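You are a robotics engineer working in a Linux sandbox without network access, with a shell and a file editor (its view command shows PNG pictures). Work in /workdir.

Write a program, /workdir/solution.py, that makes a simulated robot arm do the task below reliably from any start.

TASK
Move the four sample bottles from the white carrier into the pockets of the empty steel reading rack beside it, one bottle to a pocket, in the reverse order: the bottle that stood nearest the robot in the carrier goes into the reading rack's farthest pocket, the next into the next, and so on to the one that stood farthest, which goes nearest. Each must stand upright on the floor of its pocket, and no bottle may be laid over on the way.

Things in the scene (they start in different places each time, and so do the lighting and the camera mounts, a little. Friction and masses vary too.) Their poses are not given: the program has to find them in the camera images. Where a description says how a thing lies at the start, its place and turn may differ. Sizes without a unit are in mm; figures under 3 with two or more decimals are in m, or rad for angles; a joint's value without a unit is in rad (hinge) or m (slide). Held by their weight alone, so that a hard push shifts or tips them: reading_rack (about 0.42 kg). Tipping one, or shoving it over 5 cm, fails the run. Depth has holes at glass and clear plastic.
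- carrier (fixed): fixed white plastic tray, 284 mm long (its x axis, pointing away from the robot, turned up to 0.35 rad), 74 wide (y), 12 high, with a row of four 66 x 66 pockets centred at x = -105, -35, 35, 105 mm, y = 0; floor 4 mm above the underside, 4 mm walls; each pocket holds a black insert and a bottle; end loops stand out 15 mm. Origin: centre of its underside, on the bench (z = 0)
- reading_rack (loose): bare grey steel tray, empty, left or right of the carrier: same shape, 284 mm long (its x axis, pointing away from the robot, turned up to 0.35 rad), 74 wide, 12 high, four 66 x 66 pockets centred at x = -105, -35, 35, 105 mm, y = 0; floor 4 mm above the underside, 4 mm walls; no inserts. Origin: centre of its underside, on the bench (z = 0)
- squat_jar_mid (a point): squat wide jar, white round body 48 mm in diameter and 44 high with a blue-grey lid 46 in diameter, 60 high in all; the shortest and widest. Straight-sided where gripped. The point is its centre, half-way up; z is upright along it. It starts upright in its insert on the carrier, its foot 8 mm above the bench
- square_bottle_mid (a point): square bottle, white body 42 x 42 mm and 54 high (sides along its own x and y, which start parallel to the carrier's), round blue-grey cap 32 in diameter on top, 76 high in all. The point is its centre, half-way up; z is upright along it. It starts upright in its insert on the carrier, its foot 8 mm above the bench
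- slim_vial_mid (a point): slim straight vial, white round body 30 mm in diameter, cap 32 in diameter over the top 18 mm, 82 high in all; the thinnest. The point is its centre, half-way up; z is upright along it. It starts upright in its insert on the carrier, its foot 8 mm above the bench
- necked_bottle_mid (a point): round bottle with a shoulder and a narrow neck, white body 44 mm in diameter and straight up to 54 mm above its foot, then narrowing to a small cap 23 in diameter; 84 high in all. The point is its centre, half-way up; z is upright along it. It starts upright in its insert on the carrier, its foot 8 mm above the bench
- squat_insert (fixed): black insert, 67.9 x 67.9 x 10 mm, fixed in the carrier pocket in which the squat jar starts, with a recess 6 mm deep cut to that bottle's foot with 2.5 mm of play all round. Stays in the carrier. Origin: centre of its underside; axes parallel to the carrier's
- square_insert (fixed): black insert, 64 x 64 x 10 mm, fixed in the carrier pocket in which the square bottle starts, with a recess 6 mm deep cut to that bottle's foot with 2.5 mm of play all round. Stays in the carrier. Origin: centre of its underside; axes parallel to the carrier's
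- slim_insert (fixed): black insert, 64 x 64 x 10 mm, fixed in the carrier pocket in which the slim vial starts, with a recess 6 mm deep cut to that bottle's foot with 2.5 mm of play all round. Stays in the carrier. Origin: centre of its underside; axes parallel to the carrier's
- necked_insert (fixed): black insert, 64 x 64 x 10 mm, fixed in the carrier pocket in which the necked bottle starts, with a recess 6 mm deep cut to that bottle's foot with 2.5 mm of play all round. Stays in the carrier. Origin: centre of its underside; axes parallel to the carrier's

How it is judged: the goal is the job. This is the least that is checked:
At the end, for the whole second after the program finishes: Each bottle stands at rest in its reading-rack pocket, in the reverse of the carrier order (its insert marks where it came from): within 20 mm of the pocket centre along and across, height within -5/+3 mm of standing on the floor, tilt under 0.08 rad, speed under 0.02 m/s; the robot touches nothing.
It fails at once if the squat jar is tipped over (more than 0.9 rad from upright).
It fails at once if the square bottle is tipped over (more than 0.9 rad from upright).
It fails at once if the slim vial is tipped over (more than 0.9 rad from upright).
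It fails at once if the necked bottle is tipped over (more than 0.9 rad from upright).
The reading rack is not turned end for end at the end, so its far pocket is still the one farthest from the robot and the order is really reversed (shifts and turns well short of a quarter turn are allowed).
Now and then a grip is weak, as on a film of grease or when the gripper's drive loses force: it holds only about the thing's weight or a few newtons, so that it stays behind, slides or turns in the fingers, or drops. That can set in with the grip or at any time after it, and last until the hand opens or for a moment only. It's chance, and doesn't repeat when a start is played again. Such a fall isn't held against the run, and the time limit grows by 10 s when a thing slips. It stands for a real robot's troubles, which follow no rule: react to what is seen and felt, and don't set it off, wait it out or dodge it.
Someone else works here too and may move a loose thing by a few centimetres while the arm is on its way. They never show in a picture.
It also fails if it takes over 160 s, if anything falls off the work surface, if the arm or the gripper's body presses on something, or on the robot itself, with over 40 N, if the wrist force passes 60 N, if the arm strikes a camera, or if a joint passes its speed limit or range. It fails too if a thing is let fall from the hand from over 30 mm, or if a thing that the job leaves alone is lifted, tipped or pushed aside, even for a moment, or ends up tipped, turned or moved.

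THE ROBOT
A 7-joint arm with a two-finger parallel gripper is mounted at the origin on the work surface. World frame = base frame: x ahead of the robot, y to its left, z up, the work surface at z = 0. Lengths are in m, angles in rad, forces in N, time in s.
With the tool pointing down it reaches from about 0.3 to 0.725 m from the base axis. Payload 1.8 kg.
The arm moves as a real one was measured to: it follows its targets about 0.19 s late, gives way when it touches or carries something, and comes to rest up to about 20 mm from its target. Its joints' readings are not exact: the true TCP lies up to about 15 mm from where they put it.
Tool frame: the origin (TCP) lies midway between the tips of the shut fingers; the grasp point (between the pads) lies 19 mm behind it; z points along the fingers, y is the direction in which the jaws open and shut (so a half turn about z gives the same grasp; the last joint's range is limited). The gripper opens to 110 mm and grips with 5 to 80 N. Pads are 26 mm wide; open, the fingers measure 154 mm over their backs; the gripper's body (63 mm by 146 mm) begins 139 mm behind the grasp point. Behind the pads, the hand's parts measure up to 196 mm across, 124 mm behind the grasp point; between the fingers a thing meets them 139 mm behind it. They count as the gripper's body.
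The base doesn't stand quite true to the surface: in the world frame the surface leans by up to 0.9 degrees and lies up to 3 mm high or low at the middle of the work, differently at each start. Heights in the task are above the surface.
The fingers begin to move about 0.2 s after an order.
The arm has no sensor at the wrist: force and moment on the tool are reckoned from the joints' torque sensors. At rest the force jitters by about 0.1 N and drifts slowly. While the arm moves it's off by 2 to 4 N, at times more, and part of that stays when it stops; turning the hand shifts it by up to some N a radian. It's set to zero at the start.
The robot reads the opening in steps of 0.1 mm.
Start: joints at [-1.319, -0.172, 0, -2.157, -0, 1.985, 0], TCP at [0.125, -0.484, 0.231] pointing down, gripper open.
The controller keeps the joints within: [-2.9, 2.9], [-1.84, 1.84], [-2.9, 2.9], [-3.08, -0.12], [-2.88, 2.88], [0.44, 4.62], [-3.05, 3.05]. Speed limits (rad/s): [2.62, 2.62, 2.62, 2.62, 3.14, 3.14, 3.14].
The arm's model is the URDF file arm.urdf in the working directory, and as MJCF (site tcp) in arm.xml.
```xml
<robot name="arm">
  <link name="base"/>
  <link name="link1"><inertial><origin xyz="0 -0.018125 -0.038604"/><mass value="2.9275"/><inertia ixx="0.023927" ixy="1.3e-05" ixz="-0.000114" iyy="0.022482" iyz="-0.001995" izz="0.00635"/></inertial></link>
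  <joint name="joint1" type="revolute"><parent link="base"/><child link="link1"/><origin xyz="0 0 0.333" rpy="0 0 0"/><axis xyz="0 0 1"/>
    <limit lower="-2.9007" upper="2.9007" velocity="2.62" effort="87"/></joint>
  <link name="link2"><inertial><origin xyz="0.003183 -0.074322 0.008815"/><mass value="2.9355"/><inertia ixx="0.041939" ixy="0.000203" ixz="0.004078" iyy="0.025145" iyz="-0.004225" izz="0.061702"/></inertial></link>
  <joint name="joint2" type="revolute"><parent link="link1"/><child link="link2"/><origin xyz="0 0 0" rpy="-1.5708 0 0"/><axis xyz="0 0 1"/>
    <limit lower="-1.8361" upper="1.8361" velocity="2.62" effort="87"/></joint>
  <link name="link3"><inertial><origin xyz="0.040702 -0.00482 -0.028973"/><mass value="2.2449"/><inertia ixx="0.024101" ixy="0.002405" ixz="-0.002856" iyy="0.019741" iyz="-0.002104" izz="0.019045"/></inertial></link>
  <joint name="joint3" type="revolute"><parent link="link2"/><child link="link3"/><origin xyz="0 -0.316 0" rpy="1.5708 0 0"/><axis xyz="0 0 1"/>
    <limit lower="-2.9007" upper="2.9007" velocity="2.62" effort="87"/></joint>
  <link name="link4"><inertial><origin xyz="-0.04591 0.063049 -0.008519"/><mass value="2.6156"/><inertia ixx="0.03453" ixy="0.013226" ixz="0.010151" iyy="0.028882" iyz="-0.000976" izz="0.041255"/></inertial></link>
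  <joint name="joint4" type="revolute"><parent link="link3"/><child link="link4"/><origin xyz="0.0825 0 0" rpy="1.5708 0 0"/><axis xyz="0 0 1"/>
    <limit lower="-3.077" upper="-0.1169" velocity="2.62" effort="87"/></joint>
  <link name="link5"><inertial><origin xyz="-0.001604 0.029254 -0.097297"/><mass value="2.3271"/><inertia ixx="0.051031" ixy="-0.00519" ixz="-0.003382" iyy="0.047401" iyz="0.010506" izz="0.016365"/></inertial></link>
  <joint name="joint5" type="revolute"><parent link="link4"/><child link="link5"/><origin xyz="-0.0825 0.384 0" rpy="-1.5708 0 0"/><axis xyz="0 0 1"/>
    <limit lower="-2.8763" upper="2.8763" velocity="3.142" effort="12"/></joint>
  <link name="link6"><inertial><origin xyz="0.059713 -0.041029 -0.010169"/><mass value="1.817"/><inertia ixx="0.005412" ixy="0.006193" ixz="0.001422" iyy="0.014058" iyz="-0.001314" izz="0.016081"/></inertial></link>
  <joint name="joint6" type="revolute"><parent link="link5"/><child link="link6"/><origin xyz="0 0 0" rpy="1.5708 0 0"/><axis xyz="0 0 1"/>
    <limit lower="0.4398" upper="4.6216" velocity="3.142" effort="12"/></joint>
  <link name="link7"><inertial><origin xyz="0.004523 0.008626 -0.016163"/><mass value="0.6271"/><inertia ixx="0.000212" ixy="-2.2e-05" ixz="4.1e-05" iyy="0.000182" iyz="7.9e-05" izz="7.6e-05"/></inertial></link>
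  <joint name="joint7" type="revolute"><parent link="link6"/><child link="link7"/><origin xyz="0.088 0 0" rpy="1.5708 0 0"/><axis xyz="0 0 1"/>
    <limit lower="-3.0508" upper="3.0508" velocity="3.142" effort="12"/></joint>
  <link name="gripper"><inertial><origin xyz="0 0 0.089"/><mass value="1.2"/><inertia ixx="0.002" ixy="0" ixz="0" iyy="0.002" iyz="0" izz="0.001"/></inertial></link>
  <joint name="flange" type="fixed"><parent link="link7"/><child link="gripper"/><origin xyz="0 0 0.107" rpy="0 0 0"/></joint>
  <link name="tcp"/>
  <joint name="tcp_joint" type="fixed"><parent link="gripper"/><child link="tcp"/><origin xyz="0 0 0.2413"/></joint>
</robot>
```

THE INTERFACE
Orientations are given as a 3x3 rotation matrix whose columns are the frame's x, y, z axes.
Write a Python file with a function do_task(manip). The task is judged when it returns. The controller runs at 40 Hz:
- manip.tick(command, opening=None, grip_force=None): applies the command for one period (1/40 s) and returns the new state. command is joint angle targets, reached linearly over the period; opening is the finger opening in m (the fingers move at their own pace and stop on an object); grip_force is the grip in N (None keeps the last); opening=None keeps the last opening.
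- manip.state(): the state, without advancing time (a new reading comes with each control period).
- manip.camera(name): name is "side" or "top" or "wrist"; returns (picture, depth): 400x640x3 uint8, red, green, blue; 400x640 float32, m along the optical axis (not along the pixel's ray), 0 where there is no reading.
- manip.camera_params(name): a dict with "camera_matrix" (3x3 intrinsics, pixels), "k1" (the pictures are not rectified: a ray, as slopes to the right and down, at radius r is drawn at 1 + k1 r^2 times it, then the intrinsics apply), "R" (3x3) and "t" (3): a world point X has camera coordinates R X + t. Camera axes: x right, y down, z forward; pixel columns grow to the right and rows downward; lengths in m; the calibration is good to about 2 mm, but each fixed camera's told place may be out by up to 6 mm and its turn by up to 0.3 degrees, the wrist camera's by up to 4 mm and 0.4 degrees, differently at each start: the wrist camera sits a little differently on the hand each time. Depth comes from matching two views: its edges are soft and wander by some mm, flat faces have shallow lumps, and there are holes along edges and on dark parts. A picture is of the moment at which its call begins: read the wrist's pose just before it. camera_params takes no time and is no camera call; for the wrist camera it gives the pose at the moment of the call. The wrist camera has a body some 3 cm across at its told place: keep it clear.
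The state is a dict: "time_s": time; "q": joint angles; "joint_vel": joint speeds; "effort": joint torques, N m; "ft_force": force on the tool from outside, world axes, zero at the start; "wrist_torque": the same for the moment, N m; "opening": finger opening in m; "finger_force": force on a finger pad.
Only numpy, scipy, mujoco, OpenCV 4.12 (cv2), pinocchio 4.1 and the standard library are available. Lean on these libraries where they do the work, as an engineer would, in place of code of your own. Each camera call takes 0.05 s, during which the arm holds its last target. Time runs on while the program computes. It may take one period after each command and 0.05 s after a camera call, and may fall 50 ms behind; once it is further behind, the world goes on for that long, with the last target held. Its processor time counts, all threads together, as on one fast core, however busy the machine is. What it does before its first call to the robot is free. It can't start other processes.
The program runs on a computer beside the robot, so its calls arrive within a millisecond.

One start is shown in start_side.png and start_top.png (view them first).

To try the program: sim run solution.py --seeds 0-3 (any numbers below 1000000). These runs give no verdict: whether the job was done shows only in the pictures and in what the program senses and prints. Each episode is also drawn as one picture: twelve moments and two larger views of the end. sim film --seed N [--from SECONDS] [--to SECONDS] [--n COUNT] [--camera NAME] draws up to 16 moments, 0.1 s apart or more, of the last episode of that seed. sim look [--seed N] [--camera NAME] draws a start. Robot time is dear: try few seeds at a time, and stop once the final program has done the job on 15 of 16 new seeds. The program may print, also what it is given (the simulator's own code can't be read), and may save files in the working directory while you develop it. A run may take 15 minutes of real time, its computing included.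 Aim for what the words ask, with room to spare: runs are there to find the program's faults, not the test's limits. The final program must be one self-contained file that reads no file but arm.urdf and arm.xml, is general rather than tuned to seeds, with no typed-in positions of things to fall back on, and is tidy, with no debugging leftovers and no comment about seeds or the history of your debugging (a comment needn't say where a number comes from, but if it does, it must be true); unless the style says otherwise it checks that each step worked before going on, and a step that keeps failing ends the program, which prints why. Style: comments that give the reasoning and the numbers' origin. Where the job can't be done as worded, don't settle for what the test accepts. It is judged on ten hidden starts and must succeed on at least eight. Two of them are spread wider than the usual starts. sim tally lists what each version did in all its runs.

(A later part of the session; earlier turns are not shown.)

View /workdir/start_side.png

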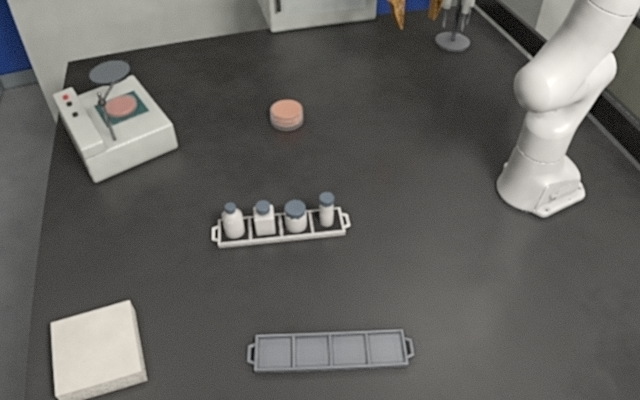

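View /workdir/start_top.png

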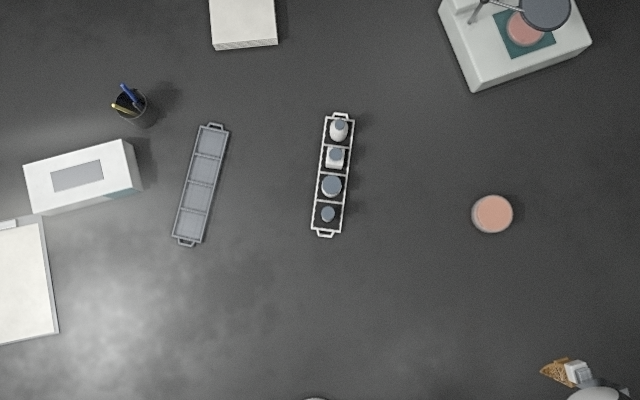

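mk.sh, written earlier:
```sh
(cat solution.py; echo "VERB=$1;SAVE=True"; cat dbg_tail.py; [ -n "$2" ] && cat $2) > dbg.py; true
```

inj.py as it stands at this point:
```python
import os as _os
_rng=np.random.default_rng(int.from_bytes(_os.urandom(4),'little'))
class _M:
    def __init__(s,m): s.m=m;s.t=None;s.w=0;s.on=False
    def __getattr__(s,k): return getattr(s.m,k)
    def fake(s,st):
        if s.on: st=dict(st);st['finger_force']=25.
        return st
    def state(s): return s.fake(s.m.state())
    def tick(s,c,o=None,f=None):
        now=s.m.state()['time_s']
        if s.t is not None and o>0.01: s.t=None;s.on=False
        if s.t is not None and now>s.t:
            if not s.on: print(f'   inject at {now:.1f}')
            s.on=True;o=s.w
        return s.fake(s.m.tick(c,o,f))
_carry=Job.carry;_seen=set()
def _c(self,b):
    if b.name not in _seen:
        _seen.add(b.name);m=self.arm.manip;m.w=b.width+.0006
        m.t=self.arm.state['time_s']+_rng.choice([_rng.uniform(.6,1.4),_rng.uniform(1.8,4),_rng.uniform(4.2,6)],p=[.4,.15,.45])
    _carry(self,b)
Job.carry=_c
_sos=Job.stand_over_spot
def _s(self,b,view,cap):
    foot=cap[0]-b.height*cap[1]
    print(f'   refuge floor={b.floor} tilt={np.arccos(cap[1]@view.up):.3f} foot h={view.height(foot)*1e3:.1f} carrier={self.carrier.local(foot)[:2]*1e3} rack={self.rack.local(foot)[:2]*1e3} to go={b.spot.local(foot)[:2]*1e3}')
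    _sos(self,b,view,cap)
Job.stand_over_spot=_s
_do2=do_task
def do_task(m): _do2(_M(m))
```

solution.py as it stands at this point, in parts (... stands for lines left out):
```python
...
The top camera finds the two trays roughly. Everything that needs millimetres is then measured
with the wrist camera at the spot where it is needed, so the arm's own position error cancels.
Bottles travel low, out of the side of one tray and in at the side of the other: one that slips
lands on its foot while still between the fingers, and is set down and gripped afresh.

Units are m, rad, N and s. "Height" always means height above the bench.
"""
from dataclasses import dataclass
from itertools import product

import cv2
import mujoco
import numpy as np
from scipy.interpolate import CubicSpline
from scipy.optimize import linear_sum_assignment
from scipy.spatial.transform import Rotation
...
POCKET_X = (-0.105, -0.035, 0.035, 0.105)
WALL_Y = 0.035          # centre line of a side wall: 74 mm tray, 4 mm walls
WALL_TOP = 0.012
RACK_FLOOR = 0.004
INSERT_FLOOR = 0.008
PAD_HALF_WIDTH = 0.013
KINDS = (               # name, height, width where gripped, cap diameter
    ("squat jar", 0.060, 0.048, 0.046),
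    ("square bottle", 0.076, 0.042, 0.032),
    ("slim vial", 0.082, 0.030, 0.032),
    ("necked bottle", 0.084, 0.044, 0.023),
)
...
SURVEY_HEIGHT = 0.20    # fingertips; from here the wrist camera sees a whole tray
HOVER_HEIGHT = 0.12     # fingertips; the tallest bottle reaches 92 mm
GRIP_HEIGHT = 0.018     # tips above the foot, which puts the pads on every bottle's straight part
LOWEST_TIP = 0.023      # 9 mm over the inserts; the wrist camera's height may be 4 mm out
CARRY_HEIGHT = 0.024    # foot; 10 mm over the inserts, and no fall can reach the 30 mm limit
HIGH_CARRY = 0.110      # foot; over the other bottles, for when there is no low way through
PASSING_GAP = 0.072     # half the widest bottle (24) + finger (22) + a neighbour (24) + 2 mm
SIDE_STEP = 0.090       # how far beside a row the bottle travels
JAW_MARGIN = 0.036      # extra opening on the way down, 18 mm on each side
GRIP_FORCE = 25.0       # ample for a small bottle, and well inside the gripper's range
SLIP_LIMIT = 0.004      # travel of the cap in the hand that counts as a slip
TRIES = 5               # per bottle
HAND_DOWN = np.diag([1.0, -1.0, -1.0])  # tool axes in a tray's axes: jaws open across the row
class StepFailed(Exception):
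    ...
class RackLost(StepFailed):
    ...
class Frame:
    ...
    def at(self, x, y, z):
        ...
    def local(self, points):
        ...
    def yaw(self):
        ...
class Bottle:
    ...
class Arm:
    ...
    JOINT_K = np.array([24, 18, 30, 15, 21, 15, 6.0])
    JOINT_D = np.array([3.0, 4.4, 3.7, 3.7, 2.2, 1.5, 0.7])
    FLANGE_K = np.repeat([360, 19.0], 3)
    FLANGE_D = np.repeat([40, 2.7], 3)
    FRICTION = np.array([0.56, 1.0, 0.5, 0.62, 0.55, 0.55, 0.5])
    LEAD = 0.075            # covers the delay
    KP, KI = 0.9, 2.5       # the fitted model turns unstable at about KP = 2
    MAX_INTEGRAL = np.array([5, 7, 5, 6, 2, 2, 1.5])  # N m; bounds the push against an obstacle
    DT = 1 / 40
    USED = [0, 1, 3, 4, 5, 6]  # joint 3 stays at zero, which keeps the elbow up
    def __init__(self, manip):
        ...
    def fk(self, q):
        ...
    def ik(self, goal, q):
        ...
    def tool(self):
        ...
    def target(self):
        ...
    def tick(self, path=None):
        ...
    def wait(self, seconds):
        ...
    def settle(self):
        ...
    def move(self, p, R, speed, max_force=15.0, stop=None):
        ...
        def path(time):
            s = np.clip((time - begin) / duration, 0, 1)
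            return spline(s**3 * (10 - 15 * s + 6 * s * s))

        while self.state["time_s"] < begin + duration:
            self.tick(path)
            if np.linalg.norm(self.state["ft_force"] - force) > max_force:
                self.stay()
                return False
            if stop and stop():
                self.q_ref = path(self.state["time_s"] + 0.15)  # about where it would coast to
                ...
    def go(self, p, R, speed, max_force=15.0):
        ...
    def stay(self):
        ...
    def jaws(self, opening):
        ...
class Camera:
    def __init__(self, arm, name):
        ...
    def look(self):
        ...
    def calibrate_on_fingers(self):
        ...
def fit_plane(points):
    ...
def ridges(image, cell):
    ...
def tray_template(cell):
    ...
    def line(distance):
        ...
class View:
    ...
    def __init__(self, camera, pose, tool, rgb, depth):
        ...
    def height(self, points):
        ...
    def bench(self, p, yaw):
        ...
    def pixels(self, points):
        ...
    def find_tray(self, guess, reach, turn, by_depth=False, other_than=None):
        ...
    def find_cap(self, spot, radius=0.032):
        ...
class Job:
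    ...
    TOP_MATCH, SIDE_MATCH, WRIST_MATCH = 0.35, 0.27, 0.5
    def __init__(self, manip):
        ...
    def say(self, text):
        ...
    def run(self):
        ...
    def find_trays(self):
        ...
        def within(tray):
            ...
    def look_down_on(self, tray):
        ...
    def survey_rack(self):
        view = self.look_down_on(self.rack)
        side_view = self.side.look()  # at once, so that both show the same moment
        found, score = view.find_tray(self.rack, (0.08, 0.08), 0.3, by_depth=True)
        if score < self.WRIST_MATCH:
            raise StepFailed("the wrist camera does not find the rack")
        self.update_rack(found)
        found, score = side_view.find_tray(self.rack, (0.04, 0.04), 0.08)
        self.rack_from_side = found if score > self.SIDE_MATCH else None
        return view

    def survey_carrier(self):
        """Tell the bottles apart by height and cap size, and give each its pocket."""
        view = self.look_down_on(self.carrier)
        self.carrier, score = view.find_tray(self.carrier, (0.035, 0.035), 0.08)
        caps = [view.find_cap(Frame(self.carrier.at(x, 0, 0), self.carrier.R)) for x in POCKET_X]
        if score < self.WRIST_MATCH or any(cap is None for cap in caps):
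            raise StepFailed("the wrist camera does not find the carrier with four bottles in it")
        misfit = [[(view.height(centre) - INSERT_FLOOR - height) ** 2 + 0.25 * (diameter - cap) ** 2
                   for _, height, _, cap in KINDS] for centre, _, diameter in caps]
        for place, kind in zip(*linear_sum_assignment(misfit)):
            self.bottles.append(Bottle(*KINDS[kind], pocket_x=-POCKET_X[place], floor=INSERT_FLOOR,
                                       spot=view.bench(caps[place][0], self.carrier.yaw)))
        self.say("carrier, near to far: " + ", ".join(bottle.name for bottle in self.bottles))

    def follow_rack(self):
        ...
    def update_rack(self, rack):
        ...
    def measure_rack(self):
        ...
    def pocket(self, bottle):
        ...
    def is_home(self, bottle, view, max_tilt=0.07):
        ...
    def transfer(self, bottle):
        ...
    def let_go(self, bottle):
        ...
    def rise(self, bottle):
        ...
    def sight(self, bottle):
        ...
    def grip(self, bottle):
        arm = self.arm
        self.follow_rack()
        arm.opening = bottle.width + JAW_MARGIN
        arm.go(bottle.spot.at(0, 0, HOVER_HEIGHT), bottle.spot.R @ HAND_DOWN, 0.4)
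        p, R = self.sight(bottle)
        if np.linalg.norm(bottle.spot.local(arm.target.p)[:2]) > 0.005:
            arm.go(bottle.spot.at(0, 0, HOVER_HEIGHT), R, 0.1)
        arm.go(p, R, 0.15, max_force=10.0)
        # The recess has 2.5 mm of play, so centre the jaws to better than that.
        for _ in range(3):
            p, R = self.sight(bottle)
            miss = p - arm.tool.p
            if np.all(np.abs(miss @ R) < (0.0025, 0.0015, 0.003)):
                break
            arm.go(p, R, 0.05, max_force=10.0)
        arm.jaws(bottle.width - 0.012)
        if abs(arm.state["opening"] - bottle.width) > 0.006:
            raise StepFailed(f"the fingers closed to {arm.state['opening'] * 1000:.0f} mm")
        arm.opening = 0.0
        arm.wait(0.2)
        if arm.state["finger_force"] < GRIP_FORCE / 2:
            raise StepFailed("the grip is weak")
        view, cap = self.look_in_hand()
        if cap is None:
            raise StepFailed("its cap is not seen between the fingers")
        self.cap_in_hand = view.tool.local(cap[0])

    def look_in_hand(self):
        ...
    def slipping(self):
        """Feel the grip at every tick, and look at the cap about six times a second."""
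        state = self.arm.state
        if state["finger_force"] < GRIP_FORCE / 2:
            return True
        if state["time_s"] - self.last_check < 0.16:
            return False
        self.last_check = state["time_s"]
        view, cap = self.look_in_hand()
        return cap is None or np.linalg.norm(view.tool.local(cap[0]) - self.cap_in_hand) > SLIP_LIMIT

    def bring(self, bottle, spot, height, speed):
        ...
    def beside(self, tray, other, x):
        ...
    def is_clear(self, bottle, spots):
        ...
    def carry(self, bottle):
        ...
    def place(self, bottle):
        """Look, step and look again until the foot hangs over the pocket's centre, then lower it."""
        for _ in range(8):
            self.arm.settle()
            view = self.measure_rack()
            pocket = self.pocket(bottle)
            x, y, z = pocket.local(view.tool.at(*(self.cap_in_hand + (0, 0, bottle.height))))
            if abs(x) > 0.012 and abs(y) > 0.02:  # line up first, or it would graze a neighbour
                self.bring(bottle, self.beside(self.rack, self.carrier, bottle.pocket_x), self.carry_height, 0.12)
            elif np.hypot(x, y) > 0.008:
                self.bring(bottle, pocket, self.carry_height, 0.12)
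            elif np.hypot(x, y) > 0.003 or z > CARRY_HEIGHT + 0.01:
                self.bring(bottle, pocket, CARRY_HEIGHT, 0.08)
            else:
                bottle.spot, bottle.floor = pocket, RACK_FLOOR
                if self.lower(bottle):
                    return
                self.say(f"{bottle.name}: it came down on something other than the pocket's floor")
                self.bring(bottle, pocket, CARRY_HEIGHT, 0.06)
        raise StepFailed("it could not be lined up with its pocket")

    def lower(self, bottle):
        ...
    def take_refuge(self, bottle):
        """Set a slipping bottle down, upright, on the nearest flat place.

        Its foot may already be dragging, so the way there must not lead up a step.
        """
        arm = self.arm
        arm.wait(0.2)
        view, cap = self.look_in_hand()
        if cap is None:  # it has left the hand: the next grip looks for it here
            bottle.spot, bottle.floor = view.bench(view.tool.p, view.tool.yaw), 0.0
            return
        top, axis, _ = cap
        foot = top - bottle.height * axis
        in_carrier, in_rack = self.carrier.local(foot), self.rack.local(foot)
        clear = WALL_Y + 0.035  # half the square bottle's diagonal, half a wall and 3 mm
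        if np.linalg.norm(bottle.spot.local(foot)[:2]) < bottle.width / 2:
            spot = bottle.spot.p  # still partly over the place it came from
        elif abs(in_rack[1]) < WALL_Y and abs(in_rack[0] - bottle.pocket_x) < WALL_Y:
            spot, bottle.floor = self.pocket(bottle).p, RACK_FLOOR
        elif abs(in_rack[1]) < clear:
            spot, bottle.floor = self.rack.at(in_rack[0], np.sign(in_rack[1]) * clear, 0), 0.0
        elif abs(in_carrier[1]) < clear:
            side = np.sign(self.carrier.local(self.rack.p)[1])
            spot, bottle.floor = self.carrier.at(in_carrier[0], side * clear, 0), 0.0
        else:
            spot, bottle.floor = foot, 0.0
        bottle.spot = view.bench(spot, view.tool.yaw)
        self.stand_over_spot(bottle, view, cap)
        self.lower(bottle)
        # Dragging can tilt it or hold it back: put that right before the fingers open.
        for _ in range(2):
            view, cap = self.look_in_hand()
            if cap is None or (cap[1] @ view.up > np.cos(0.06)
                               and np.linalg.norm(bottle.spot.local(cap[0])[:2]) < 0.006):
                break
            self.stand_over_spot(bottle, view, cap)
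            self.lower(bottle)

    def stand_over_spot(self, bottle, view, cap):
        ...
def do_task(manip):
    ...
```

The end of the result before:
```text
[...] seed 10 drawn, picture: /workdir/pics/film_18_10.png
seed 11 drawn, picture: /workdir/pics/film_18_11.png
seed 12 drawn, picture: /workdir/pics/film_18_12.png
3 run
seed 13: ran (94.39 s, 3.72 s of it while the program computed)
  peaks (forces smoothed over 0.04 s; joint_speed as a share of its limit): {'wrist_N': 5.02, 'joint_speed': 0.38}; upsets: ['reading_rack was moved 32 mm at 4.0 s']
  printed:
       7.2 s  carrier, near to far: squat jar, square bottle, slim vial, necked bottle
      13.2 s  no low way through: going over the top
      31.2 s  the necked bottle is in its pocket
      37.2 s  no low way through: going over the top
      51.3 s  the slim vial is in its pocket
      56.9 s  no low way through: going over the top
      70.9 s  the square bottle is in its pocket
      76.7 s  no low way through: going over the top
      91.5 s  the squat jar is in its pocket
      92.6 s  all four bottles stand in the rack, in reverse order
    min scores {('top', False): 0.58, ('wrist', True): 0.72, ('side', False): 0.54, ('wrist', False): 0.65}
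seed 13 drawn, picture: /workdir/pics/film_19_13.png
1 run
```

```bash
cd /workdir; sim film --seed 10 --from 62.6 --to 66.5 --n 12 --camera wrist
```

```text
picture: /workdir/pics/part_0_10.png
```

View /workdir/pics/part_0_10.png

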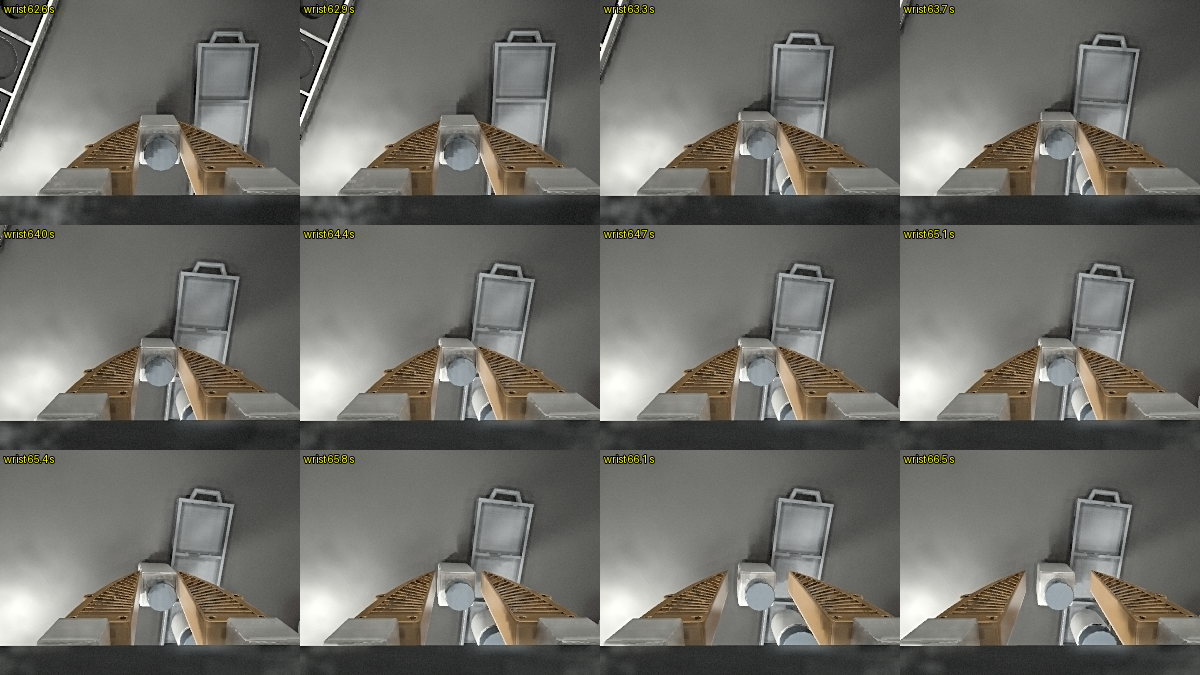

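```bash
cd /workdir; python3 - <<'E'
s=open('solution.py').read()
def rep(a,b):
    global s
    assert s.count(a)==1,a
    s=s.replace(a,b)
rep('''self.state["time_s"] + 0.15)  # about where it would coast to''','''self.state["time_s"] + 0.1)  # leaves it a little room to brake''')
rep("about six times a second","about seven times a second")
rep("self.last_check < 0.16","self.last_check < 0.14")
rep('''                self.bring(bottle, pocket, self.carry_height, 0.12)
''','''                # Slowly: a bottle that drops just short of the wall shoves the rack until the
                # arm has stopped, some 0.35 s later. At this speed that is 2 cm at the most.
                self.bring(bottle, pocket, self.carry_height, 0.06)
''')
rep("self.bring(bottle, pocket, CARRY_HEIGHT, 0.08)","self.bring(bottle, pocket, CARRY_HEIGHT, 0.06)")
rep('''        arm.wait(0.2)
        view, cap = self.look_in_hand()
        if cap is None:  # it has''','''        arm.wait(0.3)
        if abs(self.rack.local(arm.tool.p)[1]) < SIDE_STEP:
            with suppress(RackLost):  # the bottle may have shoved the rack along
                self.measure_rack()
        view, cap = self.look_in_hand()
        if cap is None:  # it has''')
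rep('''        elif abs(in_rack[1]) < WALL_Y and abs(in_rack[0] - bottle.pocket_x) < WALL_Y:
''','''        elif (abs(in_rack[1]) < WALL_Y and abs(in_rack[0] - bottle.pocket_x) < WALL_Y
              and view.height(foot) > RACK_FLOOR - 0.0015):
''')
rep("from dataclasses","from contextlib import suppress\nfrom dataclasses")
open('solution.py','w').write(s)
s=open('inj.py').read()
s=s.replace("_carry=Job.carry;_seen=set()","_carry=Job.place;_seen=set()").replace("Job.carry=_c","Job.place=_c").replace("_rng.choice([_rng.uniform(.6,1.4),_rng.uniform(1.8,4),_rng.uniform(4.2,6)],p=[.4,.15,.45])","_rng.uniform(1.2,2.1)")
s+='''
_ur=Job.update_rack
def _u(self,r):
    d=(r.p-self.rack.p)[:2]*1e3
    if np.linalg.norm(d)>7: print('   rack shift',d,round(r.yaw-self.rack.yaw,2))
    _ur(self,r)
Job.update_rack=_u
'''
open('inj2.py','w').write(s)
E
sh mk.sh 1 inj2.py; cp dbg.py stress.py; time sim run stress.py --seeds 14-16
```

```text
seed 14: ran (118.17 s, 4.22 s of it while the program computed)
  peaks (forces smoothed over 0.04 s; joint_speed as a share of its limit): {'wrist_N': 4.89, 'joint_speed': 0.36}
  printed:
       rack shift [20.4458 -2.1513] -0.02
       9.0 s  carrier, near to far: squat jar, slim vial, square bottle, necked bottle
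       inject at 20.5
      20.8 s  necked bottle: it slipped or caught on something
       refuge floor=0.0 tilt=0.005 foot h=-0.2 carrier=[-27.8107 230.6296] rack=[-98.5226 -67.7403] to go=[-0.0362  2.2594]
      36.3 s  the necked bottle is in its pocket
       inject at 46.4
      46.7 s  square bottle: it slipped or caught on something
       refuge floor=0.0 tilt=0.053 foot h=11.3 carrier=[ 39.9319 250.9122] rack=[-33.036  -42.5909] to go=[-0.113  27.4102]
      63.3 s  the square bottle is in its pocket
       inject at 74.4
      74.8 s  slim vial: it slipped or caught on something
       refuge floor=0.004 tilt=0.004 foot h=11.6 carrier=[109.2354 258.6913] rack=[ 36.392  -26.9673] to go=[  1.5513 -26.9599]
      87.8 s  the slim vial is in its pocket
       inject at 100.8
     101.2 s  squat jar: it slipped or caught on something
       refuge floor=0.004 tilt=0.056 foot h=11.8 carrier=[177.5716 244.6469] rack=[104.3453 -34.6902] to go=[ -0.9519 -34.682 ]
     115.1 s  the squat jar is in its pocket
     116.4 s  all four bottles stand in the rack, in reverse order
    min scores {('wrist', False): 0.71, ('side', False): 0.49, ('top', False): 0.62, ('wrist', True): 0.72}
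seed 15: ran (117.34 s, 3.97 s of it while the program computed)
  peaks (forces smoothed over 0.04 s; joint_speed as a share of its limit): {'wrist_N': 6.61, 'joint_speed': 0.39}
  printed:
       rack shift [  9.5297 -14.9991] 0.0
       5.1 s  carrier, near to far: slim vial, squat jar, necked bottle, square bottle
       inject at 16.2
      16.6 s  square bottle: it slipped or caught on something
       refuge floor=0.004 tilt=0.001 foot h=4.0 carrier=[   6.4302 -376.5055] rack=[-102.6175    6.3822] to go=[2.2617 6.4264]
      28.8 s  the square bottle is in its pocket
       inject at 39.8
      40.1 s  necked bottle: it slipped or caught on something
       refuge floor=0.0 tilt=0.006 foot h=0.0 carrier=[  59.08   -296.0274] rack=[-34.9596  70.2713] to go=[-0. -0.]
      48.2 s  necked bottle: the grip is weak
      62.0 s  the necked bottle is in its pocket
       inject at 74.5
      74.9 s  squat jar: it slipped or caught on something
       refuge floor=0.004 tilt=0.003 foot h=12.0 carrier=[ 134.8073 -320.915 ] rack=[34.9132 32.4548] to go=[-0.1364 32.4556]
      87.4 s  the squat jar is in its pocket
       inject at 101.8
     102.2 s  slim vial: it slipped or caught on something
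       refuge floor=0.004 tilt=0.016 foot h=11.3 carrier=[ 206.956  -320.0531] rack=[105.1952  17.1297] to go=[ 0.59   17.1236]
     114.1 s  the slim vial is in its pocket
     115.5 s  all four bottles stand in the rack, in reverse order
    min scores {('top', False): 0.49, ('side', False): 0.4, ('wrist', False): 0.7, ('wrist', True): 0.73}
seed 16: ran (122.05 s, 4.08 s of it while the program computed)
  peaks (forces smoothed over 0.04 s; joint_speed as a share of its limit): {'wrist_N': 4.39, 'joint_speed': 0.41}; upsets: ['reading_rack was moved 20 mm at 3.9 s']
  printed:
       rack shift [41.0372 -0.1066] 0.0
       7.1 s  carrier, near to far: slim vial, necked bottle, square bottle, squat jar
       inject at 19.2
      19.6 s  squat jar: it slipped or caught on something
       refuge floor=0.0 tilt=0.067 foot h=11.6 carrier=[-107.4815  281.3824] rack=[-104.0969  -37.0647] to go=[-0.0775 32.9338]
      36.8 s  the squat jar is in its pocket
       inject at 47.8
      48.2 s  square bottle: it slipped or caught on something
       refuge floor=0.004 tilt=0.050 foot h=11.1 carrier=[-48.9893 320.0921] rack=[-34.5587 -22.6048] to go=[  0.518  -22.6039]
      60.4 s  the square bottle is in its pocket
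      66.2 s  necked bottle: the grip is weak
       inject at 78.0
      78.4 s  necked bottle: it slipped or caught on something
       refuge floor=0.004 tilt=0.016 foot h=3.8 carrier=[  8.5907 360.8491] rack=[33.6785 -3.9804] to go=[-1.319  -3.9808]
      91.7 s  the necked bottle is in its pocket
       inject at 105.1
     105.5 s  slim vial: it slipped or caught on something
       refuge floor=0.004 tilt=0.016 foot h=10.8 carrier=[ 79.5275 374.9149] rack=[105.1634 -15.7292] to go=[ -0.1092 -15.7273]
     118.6 s  the slim vial is in its pocket
     120.3 s  all four bottles stand in the rack, in reverse order
    min scores {('side', False): 0.49, ('wrist', True): 0.71, ('wrist', False): 0.67, ('top', False): 0.59}
seed 14 drawn, picture: /workdir/pics/film_22_14.png
seed 15 drawn, picture: /workdir/pics/film_22_15.png
seed 16 drawn, picture: /workdir/pics/film_22_16.png
3 run

real	4m4.746s
user	0m0.019s
sys	0m0.024s
```

```bash
cd /workdir; sed -i 's/find_tray(self.carrier, (0.035, 0.035), 0.08)/find_tray(self.carrier, (0.06, 0.06), 0.1)/; s/side_view.find_tray(self.rack, (0.04, 0.04), 0.08)/side_view.find_tray(self.rack, (0.05, 0.05), 0.08)/' solution.py
cp solution.py det.py; cat >> det.py <<'E'
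def do_task(m):
    j=Job(m);j.wrist.calibrate_on_fingers();v=j.top.look();mid=Frame(np.array([.52,0,0]),np.eye(3))
    a,s=v.find_tray(mid,(.3,.5),.6);b,t=v.find_tray(mid,(.3,.5),.6,other_than=a)
    print('RES',round(s,2),round(t,2),a.p[:2].round(2),round(a.yaw,2),b.p[:2].round(2),round(b.yaw,2),(j.wrist.mount_error*1e3).round(1))
E
sim run det.py --seeds 20-39 | grep -E "RES|rror"; cat solution.py | sed -n '215,700p'
```

```text
    RES 0.7 0.6 [ 0.54 -0.28] 0.02 [0.54 0.07] 0.34 [-0.7  0.9  0. ]
    RES 0.71 0.6 [0.52 0.09] -0.28 [ 0.51 -0.18] -0.28 [0.8 0.9 0. ]
    RES 0.68 0.56 [ 0.48 -0.19] 0.1 [0.48 0.05] 0.22 [-1.3  1.1  0. ]
    RES 0.72 0.55 [0.58 0.17] -0.28 [ 0.58 -0.12] -0.2 [-1.9  1.3  0. ]
    RES 0.66 0.54 [ 0.55 -0.2 ] -0.0 [0.54 0.09] -0.28 [ 2.6 -2.4  0. ]
    RES 0.67 0.58 [0.57 0.21] -0.1 [ 0.56 -0.09] 0.2 [-2.1 -1.9  0. ]
    RES 0.72 0.57 [0.54 0.22] 0.14 [ 0.55 -0.06] -0.24 [-3.8 -0.1  0. ]
    RES 0.73 0.57 [ 0.55 -0.09] -0.12 [0.54 0.18] -0.22 [-0.1  3.   0. ]
    RES 0.66 0.63 [0.48 0.26] -0.32 [ 0.45 -0.1 ] 0.32 [ 1.9 -1.   0. ]
    RES 0.69 0.63 [0.54 0.07] -0.16 [ 0.55 -0.28] -0.08 [-2.7  1.1  0. ]
    RES 0.64 0.52 [0.5  0.22] 0.06 [ 0.52 -0.05] -0.28 [-2.6  0.6  0. ]
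    RES 0.69 0.61 [ 0.55 -0.15] -0.02 [0.56 0.17] -0.22 [1.5 3.9 0. ]
    RES 0.68 0.58 [ 0.47 -0.22] -0.12 [ 0.96 -0.37] 0.34 [-0.5  0.1  0. ]
    RES 0.64 0.57 [ 0.55 -0.15] -0.18 [0.54 0.18] 0.02 [3.6 0.7 0. ]
    RES 0.72 0.62 [0.55 0.13] 0.1 [ 0.57 -0.19] 0.28 [-2.7 -0.6  0. ]
    RES 0.69 0.58 [ 0.55 -0.13] 0.32 [0.56 0.22] 0.28 [-2.6  1.4  0. ]
    RES 0.71 0.64 [0.54 0.1 ] -0.06 [ 0.56 -0.2 ] 0.26 [-0.   2.2  0. ]
    RES 0.67 0.59 [ 0.56 -0.07] 0.14 [0.58 0.26] -0.3 [-1.2 -0.2  0. ]
    RES 0.7 0.61 [0.51 0.2 ] 0.1 [ 0.53 -0.13] 0.0 [-2.6  1.5  0. ]
    RES 0.7 0.58 [ 0.6  -0.11] -0.14 [0.6  0.17] -0.2 [0.8 2.4 0. ]
        while self.state["time_s"] < begin + duration:
            self.tick(path)
            if np.linalg.norm(self.state["ft_force"] - force) > max_force:
                self.stay()
                return False
            if stop and stop():
                self.q_ref = path(self.state["time_s"] + 0.1)  # leaves it a little room to brake
                return False
            force = force + self.DT * (self.state["ft_force"] - force)
        self.q_ref = joints[-1]
        return True

    def go(self, p, R, speed, max_force=15.0):
        """A move during which nothing should be touched."""
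        if not self.move(p, R, speed, max_force):
            raise StepFailed("the hand ran into something")

    def stay(self):
        """Make the present pose the target, so that the arm stops pushing."""
        self.q_ref = np.array(self.manip.state()["q"])

    def jaws(self, opening):
        """Work the fingers at 60 mm/s: at their own pace they would slap the bottle."""
        start = self.state["opening"]
        for value in np.linspace(start, opening, int(abs(opening - start) / 0.06 / self.DT) + 2):
            self.opening = value
            self.tick()
        self.wait(0.35)  # the fingers answer 0.2 s late


# ---------------------------------------------------------------------------------- vision

class Camera:
    def __init__(self, arm, name):
        self.arm, self.name = arm, name
        params = arm.manip.camera_params(name)
        self.K, self.k1 = np.array(params["camera_matrix"]), params["k1"]
        pixels = np.mgrid[:400, :640][::-1].transpose(1, 2, 0).reshape(-1, 1, 2).astype(np.float32)
        slopes = cv2.undistortPoints(pixels, self.K, np.array([self.k1, 0, 0, 0])).reshape(400, 640, 2)
        self.rays = np.dstack([slopes, np.ones((400, 640), np.float32)])
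        self.mount_error = np.zeros(3)  # in tool axes; wrist camera only

    def look(self):
        tool, params = self.arm.tool, self.arm.manip.camera_params(self.name)
        R = np.array(params["R"]).T
        pose = Frame(-R @ params["t"] - tool.R @ self.mount_error, R)
        return View(self, pose, tool, *self.arm.manip.camera(self.name))

    def calibrate_on_fingers(self):
        """Remove the sideways part of the wrist camera's mounting error (up to 4 mm).

        The open fingers' inner faces must lie evenly about y = 0, and their front faces at
        half a pad's width. The fingers are the only orange thing this near the camera.
        """
        view = self.look()
        orange = (view.rgb[..., 0] > 1.25 * view.rgb[..., 2]).astype(np.uint8)
        x, y, z = view.tool.local(view.points[cv2.erode(orange, np.ones((5, 5))) > 0]).T
        near_tip = (z > -0.08) & (z < -0.01)
        inner = [y[near_tip & (np.abs(x) < 0.007) & (side * y > 0)] for side in (1, -1)]
        front = x[near_tip & (x > 0.005) & (np.abs(y) > self.arm.state["opening"] / 2 + 0.007)]
        if min(len(front), *map(len, inner)) < 50:
            raise StepFailed("the wrist camera does not see the fingers")
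        # The ribs behind the front face only ever read low, hence the upper quartile.
        self.mount_error = np.array([np.percentile(front, 75) - PAD_HALF_WIDTH,
                                     (np.median(inner[0]) + np.median(inner[1])) / 2, 0.0])


def fit_plane(points):
    """Centre and upward unit normal of the best plane."""
    centre = points.mean(axis=0, dtype=float)
    normal = np.linalg.eigh(np.cov(points.T))[1][:, 0]
    return centre, normal * np.sign(normal[2])


def ridges(image, cell):
    """Band-pass that brings out lines about as wide as a 4 mm wall."""
    return cv2.GaussianBlur(image, (0, 0), 0.0014 / cell) - cv2.GaussianBlur(image, (0, 0), 0.004 / cell)


def tray_template(cell):
    """A tray's wall tops and end loops seen from above; x runs along the columns."""
    x, y = np.meshgrid(*(np.arange(-n, n + 1) * cell for n in (round(0.17 / cell), round(0.052 / cell))))
    x, y = np.abs(x), np.abs(y)

    def line(distance):
        return np.exp(-(distance / 0.0025) ** 2)

    parts = [line(y - WALL_Y) * (x < 0.142), line(x - 0.155) * (y < 0.018)]
    parts += [line(x - wall) * (y < 0.037) for wall in (0, 0.07, 0.14)]
    return ridges(np.max(parts, axis=0).astype(np.float32), cell)


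class View:
    """One picture, with its points in the arm's frame and the bench plane fitted to them."""

    def __init__(self, camera, pose, tool, rgb, depth):
        self.camera, self.pose, self.tool, self.rgb = camera, pose, tool, rgb
        self.opening = camera.arm.state["opening"]
        depth = np.where(depth > 0, depth, np.float32(np.nan))
        self.points = cv2.transform(camera.rays * depth[..., None], np.c_[pose.R, pose.p])
        # The bench is most of what lies near z = 0; trimming sheds the trays and the rest.
        sample = self.points[::6, ::6].reshape(-1, 3)
        sample = sample[np.abs(sample[:, 2]) < 0.045]
        if len(sample) < 300:
            raise StepFailed(f"the {camera.name} camera does not see the bench")
        inliers = sample
        for _ in range(7):
            self.origin, self.up = fit_plane(inliers)
            distance = np.abs(self.height(sample))
            inliers = sample[distance < 2.5 * np.median(distance)]

    def height(self, points):
        return (points - self.origin) @ self.up

    def bench(self, p, yaw):
        """The frame on the bench under p."""
        across = np.cross(self.up, (np.cos(yaw), np.sin(yaw), 0))
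        across /= np.linalg.norm(across)
        return Frame(p - self.height(p) * self.up, np.column_stack([np.cross(across, self.up), across, self.up]))

    def pixels(self, points):
        local = self.pose.local(points)
        slopes = local[..., :2] / local[..., 2:]
        slopes *= 1 + self.camera.k1 * np.minimum((slopes**2).sum(axis=-1, keepdims=True), 1.5)
        return (slopes * np.diag(self.camera.K)[:2] + self.camera.K[:2, 2]).astype(np.float32)

    def find_tray(self, guess, reach, turn, by_depth=False, other_than=None):
        """Match the tray's outline within +-reach (along, across) and +-turn of a guess.

        Wall tops are brighter than their surroundings; close up they also stand out in depth,
        which shadows cannot fool. Returns the tray's frame and the correlation.
        """
        cell = 0.00125 if by_depth else 0.002
        guess = self.bench(guess.p, guess.yaw)
        template = tray_template(cell)
        half = np.array(template.shape[::-1]) // 2 + np.round(np.array(reach) / cell).astype(int)
        n = int(np.hypot(*half)) + 1
        grid = np.dstack([*np.meshgrid(*[np.arange(-n, n + 1) * cell] * 2), np.full((2 * n + 1,) * 2, WALL_TOP)])
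        grid = grid @ guess.R.T + guess.p
        where = self.pixels(grid)

        height = self.height(self.points).astype(np.float32)
        # Single missing pixels are filled in; bottles, the arm and larger holes are masked out.
        height = np.nan_to_num(height, nan=1.0)
        height = np.where(height == 1.0, cv2.medianBlur(height, 3), height)
        seen = cv2.remap((height < 0.022).astype(np.float32), where, None, cv2.INTER_NEAREST)
        if other_than is not None:
            seen *= np.any(np.abs(other_than.local(grid)[..., :2]) > (0.165, 0.05), axis=-1)
        if by_depth:
            image, contrast = np.minimum(height, 0.022), 0.003
            seen = cv2.erode(seen, np.ones((11, 11)))
        else:
            image, contrast = np.log(cv2.cvtColor(self.rgb, cv2.COLOR_RGB2GRAY) + np.float32(10)), 0.04
        image = ridges(cv2.remap(image, where, None, cv2.INTER_LINEAR, borderMode=cv2.BORDER_REPLICATE), cell)
        image = np.tanh(image / contrast) * seen  # saturated, so that one glaring edge cannot win

        best = (-1.0,)
        energy = template**2
        for angle in np.arange(-round(turn / 0.02), round(turn / 0.02) + 1) * 0.02:
            rotation = Rotation.from_euler("z", angle).as_matrix()[:2, :2]
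            warp = np.c_[rotation, n - rotation @ half]
            turned, mask = (cv2.warpAffine(a, warp, tuple(2 * half + 1), flags=cv2.INTER_LINEAR | cv2.WARP_INVERSE_MAP)
                            for a in (image, seen))
            # Correlation over the visible part; the added terms keep a sliver from scoring well.
            overlap, image_energy, seen_energy = (
                cv2.matchTemplate(a, b, cv2.TM_CCORR)
                for a, b in ((turned, template), (turned**2, np.ones_like(template)), (mask, energy)))
            score = overlap / np.sqrt((image_energy + 10) * (seen_energy + 0.05 * energy.sum()))
            _, peak, _, place = cv2.minMaxLoc(score)
            if peak > best[0]:
                best = (peak, angle, rotation @ (np.array(place) - np.array(score.shape[::-1]) // 2) * cell)
        peak, angle, shift = best
        return self.bench(guess.at(*shift, 0), guess.yaw + angle), peak

    def find_cap(self, spot, radius=0.032):
        """The highest flat face over a spot: (centre, normal, diameter), or None.

        This goes by shape alone, because glare and tinted light wash out the caps' colour.
        """
        sideways = cv2.transform(self.points, np.c_[spot.R.T, -spot.R.T @ spot.p][:2])
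        points = self.points[np.hypot(sideways[..., 0], sideways[..., 1]) < radius]
        height = self.height(points)
        x, y, z = self.tool.local(points).T
        # The hand's body, and the fingers with a few mm for their soft edges in depth.
        hand = (z < -0.09) | ((z < 0.008) & (np.abs(x) < PAD_HALF_WIDTH + 0.007)
                              & (np.abs(y) > self.opening / 2 - 0.003))
        keep = ~hand & (height > 0.045)  # the lowest cap is at 60 mm
        points, height = points[keep], height[keep]
        area = (self.pose.local(points)[:, 2] / self.camera.K[0, 0]) ** 2
        # Stray edge pixels are few: step down until a 4 mm slab holds 30 % of the smallest cap.
        for level in np.arange(height.max(initial=0), 0.045, -0.001):
            face = np.abs(height - level) < 0.002
            if area[face].sum() > 0.3 * np.pi * 0.0115**2:
                break
        else:
            return None
        for _ in range(4):
            centre, normal = fit_plane(points[face])
            face = np.abs((points - centre) @ normal) < 0.0015
        return points[face].mean(axis=0, dtype=float), normal, 2 * np.sqrt(area[face].sum() / np.pi)


# ---------------------------------------------------------------------------------- the job

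class Job:
    # Least correlation with the tray outline. The lowest seen for a real tray were about 0.53
    # (top), 0.36 (side: slanting, far off and partly hidden) and 0.63 (wrist).
    TOP_MATCH, SIDE_MATCH, WRIST_MATCH = 0.35, 0.27, 0.5

    def __init__(self, manip):
        self.arm = Arm(manip)
        self.top, self.side, self.wrist = (Camera(self.arm, name) for name in ("top", "side", "wrist"))
        self.carrier = self.rack = None
        self.rack_from_side = None      # the side camera's last answer, with that camera's errors
        self.clutter = np.zeros((0, 3))
        self.bottles = []
        self.cap_in_hand = None         # in tool axes, as it was when gripped
        self.carry_height = CARRY_HEIGHT
        self.last_check = 0.0

    def say(self, text):
        print(f"{self.arm.state['time_s']:6.1f} s  {text}")

    def run(self):
        self.wrist.calibrate_on_fingers()
        self.find_trays()
        self.survey_rack()
        self.survey_carrier()
        # The rack is filled from its near end, so that the wrist camera, which looks past the
        # hand on the far side, always has empty pockets to go by.
        todo = sorted(self.bottles, key=lambda bottle: bottle.pocket_x)
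        for _ in range(3):
            for bottle in todo:
                self.transfer(bottle)
            view = self.survey_rack()
            # From this far the smallest cap's slope is too noisy to judge; transfer() has done so.
            todo = [bottle for bottle in self.bottles if not self.is_home(bottle, view, max_tilt=0.3)]
            if not todo:
                self.say("all four bottles stand in the rack, in reverse order")
                return
        raise StepFailed(f"the {todo[0].name} does not stay in its pocket")

    # ---- finding things

    def find_trays(self):
        """Search all the arm can reach for two trays; the one with tall things in it is the carrier."""
        view = self.top.look()
        middle = Frame(np.array([0.52, 0.0, 0.0]), np.eye(3))
        first, first_score = view.find_tray(middle, (0.3, 0.5), 0.6)
        second, second_score = view.find_tray(middle, (0.3, 0.5), 0.6, other_than=first)
        if min(first_score, second_score) < self.TOP_MATCH:
            raise StepFailed("the top camera does not show two trays")
        tall = view.points[view.height(view.points) > 0.025]

        def within(tray):
            return np.all(np.abs(tray.local(tall)[:, :2]) < (0.16, 0.055), axis=1)

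        self.rack, self.carrier = sorted((first, second), key=lambda tray: within(tray).sum())
        self.clutter = tall[~within(self.carrier) & (view.height(tall) < 0.2)]

    def look_down_on(self, tray):
        # 20 mm beyond the middle, because the camera is tilted back towards the robot.
        self.arm.go(tray.at(0.02, 0, SURVEY_HEIGHT), tray.R @ HAND_DOWN, 0.5)
        self.arm.settle()
        return self.wrist.look()

    def survey_rack(self):
        view = self.look_down_on(self.rack)
        side_view = self.side.look()  # at once, so that both show the same moment
        found, score = view.find_tray(self.rack, (0.08, 0.08), 0.3, by_depth=True)
        if score < self.WRIST_MATCH:
            raise StepFailed("the wrist camera does not find the rack")
        self.update_rack(found)
        found, score = side_view.find_tray(self.rack, (0.05, 0.05), 0.08)
        self.rack_from_side = found if score > self.SIDE_MATCH else None
        return view

    def survey_carrier(self):
        """Tell the bottles apart by height and cap size, and give each its pocket."""
        view = self.look_down_on(self.carrier)
        self.carrier, score = view.find_tray(self.carrier, (0.06, 0.06), 0.1)
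        caps = [view.find_cap(Frame(self.carrier.at(x, 0, 0), self.carrier.R)) for x in POCKET_X]
        if score < self.WRIST_MATCH or any(cap is None for cap in caps):
            raise StepFailed("the wrist camera does not find the carrier with four bottles in it")
        misfit = [[(view.height(centre) - INSERT_FLOOR - height) ** 2 + 0.25 * (diameter - cap) ** 2
                   for _, height, _, cap in KINDS] for centre, _, diameter in caps]
        for place, kind in zip(*linear_sum_assignment(misfit)):
            self.bottles.append(Bottle(*KINDS[kind], pocket_x=-POCKET_X[place], floor=INSERT_FLOOR,
                                       spot=view.bench(caps[place][0], self.carrier.yaw)))
        self.say("carrier, near to far: " + ", ".join(bottle.name for bottle in self.bottles))

    def follow_rack(self):
        """Catch up with the rack if someone has moved it.

        Low down, the wrist camera sees too little of the rack to tell one pocket from the next.
        The side camera looks in under the hand and sees its ends. The search along the rack stops
        short of the 70 mm pitch, so a rack that has not moved cannot be matched one pocket out.
        """
        before = self.rack_from_side
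        found, score = self.side.look().find_tray(before or self.rack, (0.055, 0.08), 0.3)
        self.rack_from_side = found if score > self.SIDE_MATCH else None
        if before is None or self.rack_from_side is None:
            return  # the wrist camera has to manage alone
        shift, turn = (found.p - before.p) * (1, 1, 0), found.yaw - before.yaw
        if np.linalg.norm(shift) > 0.008 or abs(turn) > 0.05:  # its answers scatter by 2 mm, 0.02 rad
            self.say("the rack has been moved")
            self.update_rack(Frame(self.rack.p + shift, Rotation.from_euler("z", turn).as_matrix() @ self.rack.R))

    def update_rack(self, rack):
        """Take a new pose for the rack; the bottles standing in it go along."""
        for bottle in self.bottles:
            if bottle.floor == RACK_FLOOR:
                bottle.spot = Frame(rack.at(*self.rack.local(bottle.spot.p)), rack.R)
        self.rack = rack

    def measure_rack(self):
        """Place the rack exactly, relative to the hand as it stands now."""
        self.follow_rack()
        view = self.wrist.look()
        found, score = view.find_tray(self.rack, (0.033, 0.033), 0.08, by_depth=True)
        if score < self.WRIST_MATCH:
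            raise RackLost("the wrist camera has lost the rack")
        self.update_rack(found)
        return view

    def pocket(self, bottle):
        return Frame(self.rack.at(bottle.pocket_x, 0, 0), self.rack.R)

    def is_home(self, bottle, view, max_tilt=0.07):
        """Is the cap where it is when the bottle stands flat on its pocket's floor?

        A foot on a wall would raise it by some mm and swing it sideways; the widest bottle has
        9 mm of room to each wall.
        """
        cap = view.find_cap(self.pocket(bottle))
        if cap is None:
            return False
        bottle.spot = view.bench(cap[0], self.rack.yaw)
        offset = self.pocket(bottle).local(cap[0])
        return (np.abs(offset[:2]).max() < 0.013 and cap[1] @ view.up > np.cos(max_tilt)
                and abs(view.height(cap[0]) - bottle.height - RACK_FLOOR) < 0.003)

    # ---- handling a bottle

    def transfer(self, bottle):
        """Move one bottle into its pocket; after a mishap, start again from where it then stands."""
        for _ in range(TRIES):
            try:
                self.grip(bottle)
                self.carry(bottle)
                self.place(bottle)
                self.let_go(bottle)
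                if not self.is_home(bottle, self.measure_rack()):
                    raise StepFailed("it does not stand properly in its pocket")
                self.say(f"the {bottle.name} is in its pocket")
                return
            except StepFailed as failure:
                self.say(f"{bottle.name}: {failure}")
                if self.cap_in_hand is not None:
                    self.take_refuge(bottle)
                self.let_go(bottle)
                if isinstance(failure, RackLost):
                    self.survey_rack()
        raise StepFailed(f"the {bottle.name} could not be moved in {TRIES} tries")

    def let_go(self, bottle):
        self.cap_in_hand = None
        self.arm.jaws(bottle.width + JAW_MARGIN)
        if self.arm.state["opening"] < bottle.width + 0.01:
            raise StepFailed("the fingers do not open")
        self.rise(bottle)

    def rise(self, bottle):
        """Take the open hand straight up, clear of the bottles."""
        target = self.arm.target
        x, y, z = bottle.spot.local(target.p)
        if z < HOVER_HEIGHT - 0.01:
            self.arm.go(bottle.spot.at(x, y, HOVER_HEIGHT), target.R, 0.2)

    def sight(self, bottle):
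        """Update where a standing bottle is; returns the hand pose that grips it."""
        self.arm.settle()
        view = self.wrist.look()
        # It may have been shifted or dropped: if it is not on its spot, look 40 mm all round.
        for x, y in sorted(product((0, -0.04, 0.04), repeat=2), key=np.linalg.norm):
            cap = view.find_cap(Frame(bottle.spot.at(x, y, 0), bottle.spot.R))
            if cap is not None and (x or y):  # that may be only a part of it
                cap = view.find_cap(Frame(cap[0], bottle.spot.R))
            if cap is None or any(np.linalg.norm(other.spot.local(cap[0])[:2]) < 0.025
                                  for other in self.bottles if other is not bottle):
                continue
            foot = view.height(cap[0]) - bottle.height
            if -0.005 < foot < 0.02:
                bottle.spot = view.bench(cap[0], bottle.spot.yaw)
                return bottle.spot.at(0, 0, max(foot + GRIP_HEIGHT, LOWEST_TIP)), bottle.spot.R @ HAND_DOWN
        raise StepFailed("it is not standing anywhere near where it should be")

    def grip(self, bottle):
        arm = self.arm
        self.follow_rack()
        arm.opening = bottle.width + JAW_MARGIN
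        arm.go(bottle.spot.at(0, 0, HOVER_HEIGHT), bottle.spot.R @ HAND_DOWN, 0.4)
        p, R = self.sight(bottle)
        if np.linalg.norm(bottle.spot.local(arm.target.p)[:2]) > 0.005:
            arm.go(bottle.spot.at(0, 0, HOVER_HEIGHT), R, 0.1)
        arm.go(p, R, 0.15, max_force=10.0)
        # The recess has 2.5 mm of play, so centre the jaws to better than that.
        for _ in range(3):
            p, R = self.sight(bottle)
            miss = p - arm.tool.p
            if np.all(np.abs(miss @ R) < (0.0025, 0.0015, 0.003)):
                break
            arm.go(p, R, 0.05, max_force=10.0)
        arm.jaws(bottle.width - 0.012)
        if abs(arm.state["opening"] - bottle.width) > 0.006:
            raise StepFailed(f"the fingers closed to {arm.state['opening'] * 1000:.0f} mm")
        arm.opening = 0.0
        arm.wait(0.2)
        if arm.state["finger_force"] < GRIP_FORCE / 2:
            raise StepFailed("the grip is weak")
        view, cap = self.look_in_hand()
        if cap is None:
            raise StepFailed("its cap is not seen between the fingers")
        self.cap_in_hand = view.tool.local(cap[0])

    def look_in_hand(self):
        view = self.wrist.look()
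        return view, view.find_cap(view.tool, 0.04)

    def slipping(self):
        """Feel the grip at every tick, and look at the cap about seven times a second."""
        state = self.arm.state
        if state["finger_force"] < GRIP_FORCE / 2:
            return True
        if state["time_s"] - self.last_check < 0.14:
            return False
        self.last_check = state["time_s"]
        view, cap = self.look_in_hand()
        return cap is None or np.linalg.norm(view.tool.local(cap[0]) - self.cap_in_hand) > SLIP_LIMIT

    def bring(self, bottle, spot, height, speed):
        """Move the held bottle's foot to a height over a spot, watching for slip."""
        R = spot.R @ HAND_DOWN
        foot = self.cap_in_hand + (0, 0, bottle.height)
        if not self.arm.move(spot.at(0, 0, height) - R @ foot, R, speed, 12.0, self.slipping):
            raise StepFailed("it slipped or caught on something")

    def beside(self, tray, other, x):
        """The spot beside a tray's pocket, on the side towards the other tray."""
        across = tray.local(other.p)[1]
        return Frame(tray.at(x, np.sign(across) * SIDE_STEP, 0), tray.R)

    def is_clear(self, bottle, spots):
        """Is there room for bottle and fingers all along a low route?"""
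        route = np.vstack([np.linspace(a.p, b.p, 20) for a, b in zip(spots, spots[1:])])[:, None, :2]
        others = np.array([other.spot.p[:2] for other in self.bottles if other is not bottle])
        # Clutter is given by its surface, and a few stray depth points do not make an obstacle.
        crowded = np.linalg.norm(route - self.clutter[:, :2], axis=-1) < PASSING_GAP - 0.024
        return np.linalg.norm(route - others, axis=-1).min() > PASSING_GAP and crowded.any(axis=0).sum() < 15

    def carry(self, bottle):
        """Lift the bottle and take it to the side of the rack, level with its pocket."""
        self.carry_height = CARRY_HEIGHT
        route = []
        if bottle.floor == INSERT_FLOOR:
            route.append(self.beside(self.carrier, self.rack, self.carrier.local(bottle.spot.p)[0]))
        if bottle.floor != RACK_FLOOR:
            route.append(self.beside(self.rack, self.carrier, bottle.pocket_x))
        if len(route) == 2 and not self.is_clear(bottle, route):
            self.say("no low way through: going over the top")
            self.carry_height = HIGH_CARRY
        self.bring(bottle, bottle.spot, self.carry_height, 0.06)
        for spot in route:
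            self.bring(bottle, spot, self.carry_height, 0.16)

    def place(self, bottle):
        """Look, step and look again until the foot hangs over the pocket's centre, then lower it."""
        for _ in range(8):
            self.arm.settle()
            view = self.measure_rack()
            pocket = self.pocket(bottle)
            x, y, z = pocket.local(view.tool.at(*(self.cap_in_hand + (0, 0, bottle.height))))
            if abs(x) > 0.012 and abs(y) > 0.02:  # line up first, or it would graze a neighbour
                self.bring(bottle, self.beside(self.rack, self.carrier, bottle.pocket_x), self.carry_height, 0.12)
            elif np.hypot(x, y) > 0.008:
                # Slowly: a bottle that drops just short of the wall shoves the rack until the
```

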